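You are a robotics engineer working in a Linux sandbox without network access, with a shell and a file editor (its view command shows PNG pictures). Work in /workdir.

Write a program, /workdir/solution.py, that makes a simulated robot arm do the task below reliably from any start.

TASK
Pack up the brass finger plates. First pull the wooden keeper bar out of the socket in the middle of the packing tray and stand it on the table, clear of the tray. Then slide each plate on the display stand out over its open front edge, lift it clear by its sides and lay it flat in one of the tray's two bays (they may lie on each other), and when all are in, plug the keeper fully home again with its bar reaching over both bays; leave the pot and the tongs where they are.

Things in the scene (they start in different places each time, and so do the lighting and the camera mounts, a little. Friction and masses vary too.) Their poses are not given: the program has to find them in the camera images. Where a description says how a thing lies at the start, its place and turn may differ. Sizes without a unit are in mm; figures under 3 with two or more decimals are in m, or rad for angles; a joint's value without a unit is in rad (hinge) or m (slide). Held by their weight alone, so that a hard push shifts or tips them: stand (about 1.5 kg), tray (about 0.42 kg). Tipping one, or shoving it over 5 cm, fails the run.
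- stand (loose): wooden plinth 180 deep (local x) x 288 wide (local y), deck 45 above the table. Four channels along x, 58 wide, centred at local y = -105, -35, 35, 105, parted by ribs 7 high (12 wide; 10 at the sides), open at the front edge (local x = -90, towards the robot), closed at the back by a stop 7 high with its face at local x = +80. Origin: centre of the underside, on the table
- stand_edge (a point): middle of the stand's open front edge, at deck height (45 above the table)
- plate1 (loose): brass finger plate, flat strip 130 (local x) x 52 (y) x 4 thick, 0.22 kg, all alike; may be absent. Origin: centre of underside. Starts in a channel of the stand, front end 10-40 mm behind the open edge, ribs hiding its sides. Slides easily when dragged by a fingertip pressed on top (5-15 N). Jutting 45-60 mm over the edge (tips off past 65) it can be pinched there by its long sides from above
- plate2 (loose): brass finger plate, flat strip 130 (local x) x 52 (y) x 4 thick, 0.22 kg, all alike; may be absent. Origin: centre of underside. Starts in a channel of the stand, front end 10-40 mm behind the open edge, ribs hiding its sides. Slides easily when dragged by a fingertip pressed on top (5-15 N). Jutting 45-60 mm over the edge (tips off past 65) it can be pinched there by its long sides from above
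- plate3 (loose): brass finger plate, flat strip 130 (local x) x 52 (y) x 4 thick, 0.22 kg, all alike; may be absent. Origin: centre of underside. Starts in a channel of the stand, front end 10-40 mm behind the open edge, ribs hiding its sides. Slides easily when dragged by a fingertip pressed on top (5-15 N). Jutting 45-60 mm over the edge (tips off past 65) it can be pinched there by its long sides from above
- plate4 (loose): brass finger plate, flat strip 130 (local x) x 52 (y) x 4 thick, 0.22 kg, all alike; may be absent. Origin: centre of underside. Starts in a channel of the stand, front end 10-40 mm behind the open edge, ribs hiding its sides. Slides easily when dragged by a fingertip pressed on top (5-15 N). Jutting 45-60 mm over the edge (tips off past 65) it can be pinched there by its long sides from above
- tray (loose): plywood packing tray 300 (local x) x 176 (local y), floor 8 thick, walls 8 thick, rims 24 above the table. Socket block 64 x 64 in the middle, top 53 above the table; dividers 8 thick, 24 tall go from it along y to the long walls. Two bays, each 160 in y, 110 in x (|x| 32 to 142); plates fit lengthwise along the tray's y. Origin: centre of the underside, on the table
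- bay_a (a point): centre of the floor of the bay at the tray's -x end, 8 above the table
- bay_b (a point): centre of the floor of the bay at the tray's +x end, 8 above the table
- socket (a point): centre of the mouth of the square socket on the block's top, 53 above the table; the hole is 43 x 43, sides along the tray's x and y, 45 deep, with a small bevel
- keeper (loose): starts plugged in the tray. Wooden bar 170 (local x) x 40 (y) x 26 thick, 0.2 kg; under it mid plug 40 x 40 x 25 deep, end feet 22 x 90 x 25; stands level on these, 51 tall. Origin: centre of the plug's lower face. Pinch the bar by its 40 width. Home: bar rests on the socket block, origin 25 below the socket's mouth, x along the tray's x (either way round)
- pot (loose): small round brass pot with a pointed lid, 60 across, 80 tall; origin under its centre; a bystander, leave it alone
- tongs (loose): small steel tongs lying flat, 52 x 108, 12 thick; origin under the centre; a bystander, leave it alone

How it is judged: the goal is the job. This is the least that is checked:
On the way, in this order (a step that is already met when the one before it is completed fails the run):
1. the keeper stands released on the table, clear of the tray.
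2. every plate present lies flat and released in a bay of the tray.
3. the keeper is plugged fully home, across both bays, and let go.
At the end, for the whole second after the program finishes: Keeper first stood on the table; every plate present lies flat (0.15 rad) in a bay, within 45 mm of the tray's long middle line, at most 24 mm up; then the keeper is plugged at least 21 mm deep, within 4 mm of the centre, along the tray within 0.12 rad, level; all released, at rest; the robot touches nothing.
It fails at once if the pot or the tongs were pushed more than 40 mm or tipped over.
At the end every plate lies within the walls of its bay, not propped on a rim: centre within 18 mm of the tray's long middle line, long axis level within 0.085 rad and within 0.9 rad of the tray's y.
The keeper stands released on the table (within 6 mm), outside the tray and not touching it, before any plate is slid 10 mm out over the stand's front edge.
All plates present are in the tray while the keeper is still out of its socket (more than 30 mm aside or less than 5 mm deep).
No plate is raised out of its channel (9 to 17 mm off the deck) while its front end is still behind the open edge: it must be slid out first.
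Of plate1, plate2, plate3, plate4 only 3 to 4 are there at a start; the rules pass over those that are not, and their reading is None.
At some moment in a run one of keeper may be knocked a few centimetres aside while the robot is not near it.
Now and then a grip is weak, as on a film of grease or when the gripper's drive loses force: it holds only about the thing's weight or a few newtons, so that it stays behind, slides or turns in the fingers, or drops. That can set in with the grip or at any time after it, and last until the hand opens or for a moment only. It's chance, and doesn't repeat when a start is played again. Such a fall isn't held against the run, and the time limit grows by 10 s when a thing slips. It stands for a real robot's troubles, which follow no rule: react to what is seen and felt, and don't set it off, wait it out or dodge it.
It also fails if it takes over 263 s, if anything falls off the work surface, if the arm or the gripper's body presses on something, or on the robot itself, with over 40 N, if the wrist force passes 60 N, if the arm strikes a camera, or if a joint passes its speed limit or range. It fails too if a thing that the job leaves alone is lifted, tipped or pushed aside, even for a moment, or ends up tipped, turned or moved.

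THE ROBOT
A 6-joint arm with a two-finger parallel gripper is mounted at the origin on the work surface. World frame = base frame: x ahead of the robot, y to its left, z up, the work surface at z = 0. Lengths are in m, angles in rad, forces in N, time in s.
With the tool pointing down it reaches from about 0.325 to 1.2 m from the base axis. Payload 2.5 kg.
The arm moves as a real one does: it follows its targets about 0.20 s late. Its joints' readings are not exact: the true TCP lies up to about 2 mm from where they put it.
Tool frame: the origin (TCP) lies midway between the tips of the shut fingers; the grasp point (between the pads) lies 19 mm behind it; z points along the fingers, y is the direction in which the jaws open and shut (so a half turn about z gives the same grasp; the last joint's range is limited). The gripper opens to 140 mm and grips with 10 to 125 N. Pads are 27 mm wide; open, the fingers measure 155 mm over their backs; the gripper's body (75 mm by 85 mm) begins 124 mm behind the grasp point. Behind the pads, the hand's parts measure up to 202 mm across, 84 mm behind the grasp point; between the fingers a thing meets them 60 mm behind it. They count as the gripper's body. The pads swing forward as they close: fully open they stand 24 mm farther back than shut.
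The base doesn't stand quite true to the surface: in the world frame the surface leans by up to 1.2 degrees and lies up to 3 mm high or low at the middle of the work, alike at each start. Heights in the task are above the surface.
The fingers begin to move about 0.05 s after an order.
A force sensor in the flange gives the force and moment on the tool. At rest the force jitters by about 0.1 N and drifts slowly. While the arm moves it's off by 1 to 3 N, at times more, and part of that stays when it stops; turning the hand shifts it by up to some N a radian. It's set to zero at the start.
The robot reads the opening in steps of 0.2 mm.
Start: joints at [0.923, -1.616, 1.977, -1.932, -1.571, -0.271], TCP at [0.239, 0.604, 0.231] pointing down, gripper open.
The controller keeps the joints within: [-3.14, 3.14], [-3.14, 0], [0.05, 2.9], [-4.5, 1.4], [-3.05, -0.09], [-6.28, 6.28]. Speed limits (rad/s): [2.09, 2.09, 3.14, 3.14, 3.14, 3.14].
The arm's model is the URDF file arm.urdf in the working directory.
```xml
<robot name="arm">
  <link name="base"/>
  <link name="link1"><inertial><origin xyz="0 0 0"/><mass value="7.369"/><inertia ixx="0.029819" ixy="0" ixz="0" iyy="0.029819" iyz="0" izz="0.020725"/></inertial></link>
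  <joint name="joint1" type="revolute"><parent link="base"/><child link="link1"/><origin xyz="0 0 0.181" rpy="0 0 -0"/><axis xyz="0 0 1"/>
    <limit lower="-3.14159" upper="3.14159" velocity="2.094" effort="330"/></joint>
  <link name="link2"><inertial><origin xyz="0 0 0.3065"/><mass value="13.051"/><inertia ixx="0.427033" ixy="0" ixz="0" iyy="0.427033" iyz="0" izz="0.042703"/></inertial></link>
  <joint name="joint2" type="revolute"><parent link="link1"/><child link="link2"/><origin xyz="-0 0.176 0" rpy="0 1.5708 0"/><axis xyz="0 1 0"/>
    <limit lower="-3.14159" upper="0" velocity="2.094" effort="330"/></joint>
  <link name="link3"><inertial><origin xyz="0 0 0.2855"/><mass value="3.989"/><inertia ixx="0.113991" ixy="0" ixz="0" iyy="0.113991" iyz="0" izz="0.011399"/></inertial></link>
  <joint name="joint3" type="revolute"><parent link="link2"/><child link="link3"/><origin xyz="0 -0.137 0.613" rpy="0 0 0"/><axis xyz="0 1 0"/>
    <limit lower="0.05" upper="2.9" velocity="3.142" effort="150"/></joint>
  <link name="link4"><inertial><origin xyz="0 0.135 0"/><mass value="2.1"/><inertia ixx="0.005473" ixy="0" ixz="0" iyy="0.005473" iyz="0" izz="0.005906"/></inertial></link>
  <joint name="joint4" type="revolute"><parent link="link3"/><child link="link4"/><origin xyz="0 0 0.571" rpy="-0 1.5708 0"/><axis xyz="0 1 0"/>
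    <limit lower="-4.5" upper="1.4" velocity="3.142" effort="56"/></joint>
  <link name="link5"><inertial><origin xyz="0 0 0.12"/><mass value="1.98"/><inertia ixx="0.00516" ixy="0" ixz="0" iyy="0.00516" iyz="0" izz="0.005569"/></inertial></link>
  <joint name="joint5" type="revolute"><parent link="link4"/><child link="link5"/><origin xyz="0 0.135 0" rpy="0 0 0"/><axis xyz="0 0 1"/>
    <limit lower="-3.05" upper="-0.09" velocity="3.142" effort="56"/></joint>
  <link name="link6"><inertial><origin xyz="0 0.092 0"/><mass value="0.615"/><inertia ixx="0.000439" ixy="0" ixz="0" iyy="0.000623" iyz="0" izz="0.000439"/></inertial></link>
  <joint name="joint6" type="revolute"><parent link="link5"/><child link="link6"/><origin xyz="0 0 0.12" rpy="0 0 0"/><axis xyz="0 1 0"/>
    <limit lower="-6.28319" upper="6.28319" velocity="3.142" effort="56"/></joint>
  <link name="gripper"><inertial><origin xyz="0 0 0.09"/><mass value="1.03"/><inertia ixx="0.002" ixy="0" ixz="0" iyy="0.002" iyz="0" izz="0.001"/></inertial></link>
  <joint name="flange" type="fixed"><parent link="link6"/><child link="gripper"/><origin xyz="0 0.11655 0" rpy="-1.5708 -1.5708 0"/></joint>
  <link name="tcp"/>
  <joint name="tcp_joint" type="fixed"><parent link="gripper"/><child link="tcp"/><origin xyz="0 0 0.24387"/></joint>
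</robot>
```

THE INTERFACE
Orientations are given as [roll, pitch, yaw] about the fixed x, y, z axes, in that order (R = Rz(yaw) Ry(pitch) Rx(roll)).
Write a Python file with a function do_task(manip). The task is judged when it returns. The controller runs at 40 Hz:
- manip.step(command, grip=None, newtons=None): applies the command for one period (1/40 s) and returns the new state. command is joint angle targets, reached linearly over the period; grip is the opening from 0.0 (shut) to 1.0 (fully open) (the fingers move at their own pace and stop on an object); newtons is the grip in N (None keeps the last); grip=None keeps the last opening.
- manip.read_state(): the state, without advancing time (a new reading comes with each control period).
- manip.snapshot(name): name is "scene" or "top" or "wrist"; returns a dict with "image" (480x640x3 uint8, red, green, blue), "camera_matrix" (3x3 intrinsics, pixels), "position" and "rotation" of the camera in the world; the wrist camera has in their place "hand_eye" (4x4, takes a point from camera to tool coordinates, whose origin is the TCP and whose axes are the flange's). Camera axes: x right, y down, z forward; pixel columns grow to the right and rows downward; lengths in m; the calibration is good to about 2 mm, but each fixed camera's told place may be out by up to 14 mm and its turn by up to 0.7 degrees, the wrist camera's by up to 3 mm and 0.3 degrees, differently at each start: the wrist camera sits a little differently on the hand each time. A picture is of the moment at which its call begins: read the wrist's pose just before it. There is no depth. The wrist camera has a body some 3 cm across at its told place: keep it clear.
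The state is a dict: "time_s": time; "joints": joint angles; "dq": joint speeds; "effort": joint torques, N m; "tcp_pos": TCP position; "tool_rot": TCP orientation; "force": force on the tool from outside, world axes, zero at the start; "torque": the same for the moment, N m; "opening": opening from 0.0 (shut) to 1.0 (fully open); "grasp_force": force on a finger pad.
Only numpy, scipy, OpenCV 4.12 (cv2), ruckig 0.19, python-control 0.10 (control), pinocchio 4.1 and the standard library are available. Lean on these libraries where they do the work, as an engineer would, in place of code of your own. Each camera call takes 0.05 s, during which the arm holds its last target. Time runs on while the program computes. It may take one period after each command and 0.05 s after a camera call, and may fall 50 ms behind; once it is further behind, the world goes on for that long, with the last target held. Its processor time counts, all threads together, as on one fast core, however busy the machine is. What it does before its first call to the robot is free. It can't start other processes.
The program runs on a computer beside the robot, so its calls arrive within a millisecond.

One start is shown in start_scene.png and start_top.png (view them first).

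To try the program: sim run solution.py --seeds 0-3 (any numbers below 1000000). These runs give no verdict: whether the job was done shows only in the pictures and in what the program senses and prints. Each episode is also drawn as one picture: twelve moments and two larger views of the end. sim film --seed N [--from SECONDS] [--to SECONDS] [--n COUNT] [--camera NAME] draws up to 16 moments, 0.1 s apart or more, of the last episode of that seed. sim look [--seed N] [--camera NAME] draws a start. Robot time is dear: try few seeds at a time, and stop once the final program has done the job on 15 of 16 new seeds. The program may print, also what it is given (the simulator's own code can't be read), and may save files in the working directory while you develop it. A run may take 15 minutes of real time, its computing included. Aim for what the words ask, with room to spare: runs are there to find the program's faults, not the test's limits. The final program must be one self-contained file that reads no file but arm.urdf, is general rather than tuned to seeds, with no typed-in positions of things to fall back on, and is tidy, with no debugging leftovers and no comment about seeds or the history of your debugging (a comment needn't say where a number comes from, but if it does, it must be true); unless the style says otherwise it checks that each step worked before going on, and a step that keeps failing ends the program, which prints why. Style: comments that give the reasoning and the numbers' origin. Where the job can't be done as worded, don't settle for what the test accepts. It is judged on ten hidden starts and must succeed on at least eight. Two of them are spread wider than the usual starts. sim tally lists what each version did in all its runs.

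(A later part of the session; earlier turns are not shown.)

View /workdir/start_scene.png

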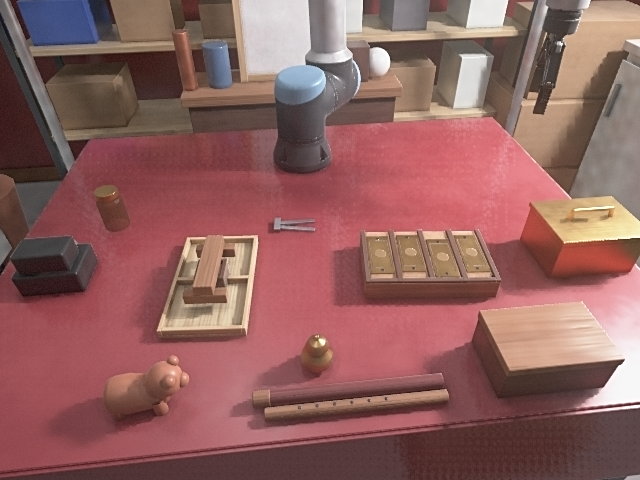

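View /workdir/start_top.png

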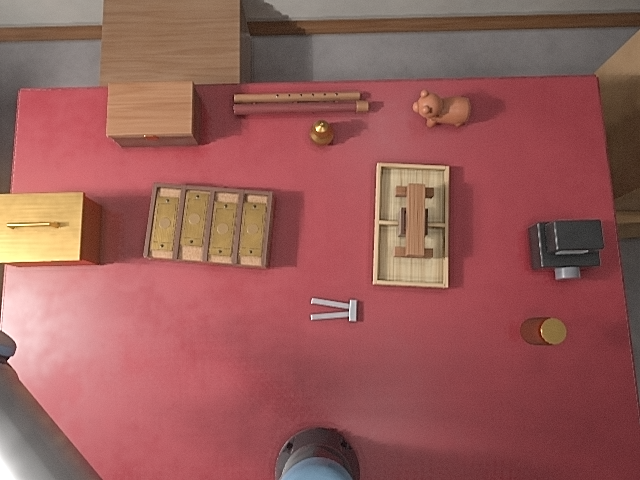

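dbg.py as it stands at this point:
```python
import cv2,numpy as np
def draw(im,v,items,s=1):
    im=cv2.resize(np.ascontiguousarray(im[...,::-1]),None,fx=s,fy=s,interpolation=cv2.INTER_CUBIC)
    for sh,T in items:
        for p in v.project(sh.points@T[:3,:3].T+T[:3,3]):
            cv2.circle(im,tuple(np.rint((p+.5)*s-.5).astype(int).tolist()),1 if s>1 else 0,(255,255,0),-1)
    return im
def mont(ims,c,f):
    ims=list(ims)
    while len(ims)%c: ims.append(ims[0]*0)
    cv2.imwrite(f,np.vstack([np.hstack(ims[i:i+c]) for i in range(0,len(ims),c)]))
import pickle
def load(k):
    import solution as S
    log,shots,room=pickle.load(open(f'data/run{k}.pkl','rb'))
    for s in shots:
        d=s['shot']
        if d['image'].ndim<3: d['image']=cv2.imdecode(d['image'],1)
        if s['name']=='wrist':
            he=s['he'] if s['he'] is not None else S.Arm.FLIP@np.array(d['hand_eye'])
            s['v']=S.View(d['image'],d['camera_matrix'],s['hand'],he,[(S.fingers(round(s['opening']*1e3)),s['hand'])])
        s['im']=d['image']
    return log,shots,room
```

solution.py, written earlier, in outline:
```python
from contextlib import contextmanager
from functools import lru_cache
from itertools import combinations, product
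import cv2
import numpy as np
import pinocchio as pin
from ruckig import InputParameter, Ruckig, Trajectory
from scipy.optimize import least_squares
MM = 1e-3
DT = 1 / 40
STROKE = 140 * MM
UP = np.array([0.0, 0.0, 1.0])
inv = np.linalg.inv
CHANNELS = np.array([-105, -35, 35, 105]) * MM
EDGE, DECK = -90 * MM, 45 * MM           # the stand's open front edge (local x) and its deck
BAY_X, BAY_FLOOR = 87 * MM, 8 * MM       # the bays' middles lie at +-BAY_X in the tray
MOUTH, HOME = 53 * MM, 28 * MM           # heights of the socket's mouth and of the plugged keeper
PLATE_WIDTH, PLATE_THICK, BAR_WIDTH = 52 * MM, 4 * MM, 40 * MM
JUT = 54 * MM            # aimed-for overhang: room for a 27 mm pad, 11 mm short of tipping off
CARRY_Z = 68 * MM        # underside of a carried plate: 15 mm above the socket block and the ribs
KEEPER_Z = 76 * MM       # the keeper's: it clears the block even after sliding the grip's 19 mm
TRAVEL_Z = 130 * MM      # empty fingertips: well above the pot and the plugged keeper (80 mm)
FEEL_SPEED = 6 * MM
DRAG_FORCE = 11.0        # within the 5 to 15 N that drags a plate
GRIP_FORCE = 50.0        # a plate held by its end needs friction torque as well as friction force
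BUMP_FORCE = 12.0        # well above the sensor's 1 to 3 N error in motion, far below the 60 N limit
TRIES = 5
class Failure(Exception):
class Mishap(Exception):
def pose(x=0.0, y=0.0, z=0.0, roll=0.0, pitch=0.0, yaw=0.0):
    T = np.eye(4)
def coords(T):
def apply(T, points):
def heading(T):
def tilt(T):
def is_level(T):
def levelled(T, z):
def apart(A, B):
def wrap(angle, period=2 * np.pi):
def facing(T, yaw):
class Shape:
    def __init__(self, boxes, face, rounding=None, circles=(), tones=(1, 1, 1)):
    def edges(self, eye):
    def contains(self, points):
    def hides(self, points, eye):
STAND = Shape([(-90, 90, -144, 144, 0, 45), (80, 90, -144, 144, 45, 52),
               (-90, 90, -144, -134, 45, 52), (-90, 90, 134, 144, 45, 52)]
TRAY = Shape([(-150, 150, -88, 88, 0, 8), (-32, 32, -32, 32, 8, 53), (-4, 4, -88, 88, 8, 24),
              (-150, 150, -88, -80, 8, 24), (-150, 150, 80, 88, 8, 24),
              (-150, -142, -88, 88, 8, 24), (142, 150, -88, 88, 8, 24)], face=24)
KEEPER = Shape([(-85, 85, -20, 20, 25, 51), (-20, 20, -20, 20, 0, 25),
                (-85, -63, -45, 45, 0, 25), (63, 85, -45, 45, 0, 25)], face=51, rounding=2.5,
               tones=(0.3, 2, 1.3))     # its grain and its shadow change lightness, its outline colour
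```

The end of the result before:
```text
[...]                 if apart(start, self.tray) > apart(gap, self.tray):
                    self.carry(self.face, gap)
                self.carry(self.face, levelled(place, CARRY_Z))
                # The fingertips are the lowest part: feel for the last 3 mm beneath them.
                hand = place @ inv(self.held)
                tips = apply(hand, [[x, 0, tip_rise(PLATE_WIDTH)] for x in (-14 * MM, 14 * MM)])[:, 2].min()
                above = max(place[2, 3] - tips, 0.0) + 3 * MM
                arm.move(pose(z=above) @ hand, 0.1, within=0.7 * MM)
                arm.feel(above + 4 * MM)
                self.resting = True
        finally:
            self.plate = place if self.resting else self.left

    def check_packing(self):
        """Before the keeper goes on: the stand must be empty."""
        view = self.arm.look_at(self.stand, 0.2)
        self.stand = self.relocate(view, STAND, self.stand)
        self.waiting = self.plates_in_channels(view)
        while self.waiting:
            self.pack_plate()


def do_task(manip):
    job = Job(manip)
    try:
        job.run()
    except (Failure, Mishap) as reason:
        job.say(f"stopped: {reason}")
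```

```bash
cd /workdir; python3 - <<'E'
from solution import *
from dbg import *
np.set_printoptions(precision=4,suppress=True,linewidth=200)
log,sh,_=load(14)
for r in log[(log[:,0]>115.3)&(log[:,0]<116.8)][::3]: print(r[[0,3,10,11,12,16,17]])
sh=load(15)[1];tv=[s for s in sh if s['by']=='look_at/two_views' and s['t']>134]
T=pose(0.4758,0.2773,0.0105,-0.2899,-0.0195,1.3685);V=[s['v'] for s in tv[:2]]
L,q=refine(V,PLATE,levelled(T,.012),LEVEL);print(coords(L),q,refine(V,PLATE,L,FREE))
mont([draw(s['im'],s['v'],[(PLATE,T)],2)[:600,200:1080] for s in tv[:2]],2,'m1.png')
E
```

View /workdir/m1.png

```text
[115.3167  -0.0013   1.9833   1.38     0.4902   0.5148   0.    ]
[115.3917  -0.0013   1.9617   1.1919   0.1191   0.5148   0.    ]
[115.4667  -0.0013   1.6936   1.572    0.1944   0.5008   0.    ]
[115.5417  -0.0013   1.7035   1.5398   0.2962   0.4762   0.    ]
[115.6167  -0.0013   1.9281   1.3489  -0.0462   0.4516   0.    ]
[115.6917  -0.0013   1.9123   1.7062   0.484    0.4287   0.    ]
[115.7667  -0.0013   1.6772   1.5159   0.3378   0.4041   0.    ]
[115.8417  -0.0013   1.8307   1.2807   0.4586   0.3795   0.    ]
[115.9167  -0.0013  -0.4265   1.6577   9.2357   0.3602  21.2594]
[115.9917  -0.0012  -1.638    1.7044  12.6751   0.3479  48.4708]
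[116.0667  -0.001   -0.2901   1.4135   9.4474   0.3462  48.7067]
[116.1417  -0.0009   1.7734   1.1146   5.1906   0.3462  49.1103]
[116.2167  -0.0009   2.9741   1.2421   2.3495   0.3462  49.3464]
[116.2917   0.0004   2.6302   1.1136   1.634    0.3462  49.4456]
[116.3667   0.0051   1.8643   1.2661  -2.6229   0.3462  49.5812]
[116.4417   0.0111   1.5555   1.5712  -1.8799   0.3602  22.085 ]
[116.5167   0.0171   2.047    1.4028  -0.0258   0.3128   0.    ]
[116.5917   0.0125   1.5468   0.8767   0.7886   0.0949   0.    ]
[116.6667   0.0125   1.716    1.2311   0.334    0.       0.    ]
[116.7417   0.0125   1.7936   1.1559   0.4504   0.       0.    ]
[ 0.4749  0.2774  0.012   0.     -0.      1.3685] 0.8810679611650485 (array([[ 0.1984, -0.9777,  0.0682,  0.4743],
       [ 0.9799,  0.1992,  0.0047,  0.2773],
       [-0.0182,  0.0659,  0.9977,  0.0143],
       [ 0.    ,  0.    ,  0.    ,  1.    ]]), 0.9271844660194175)
```

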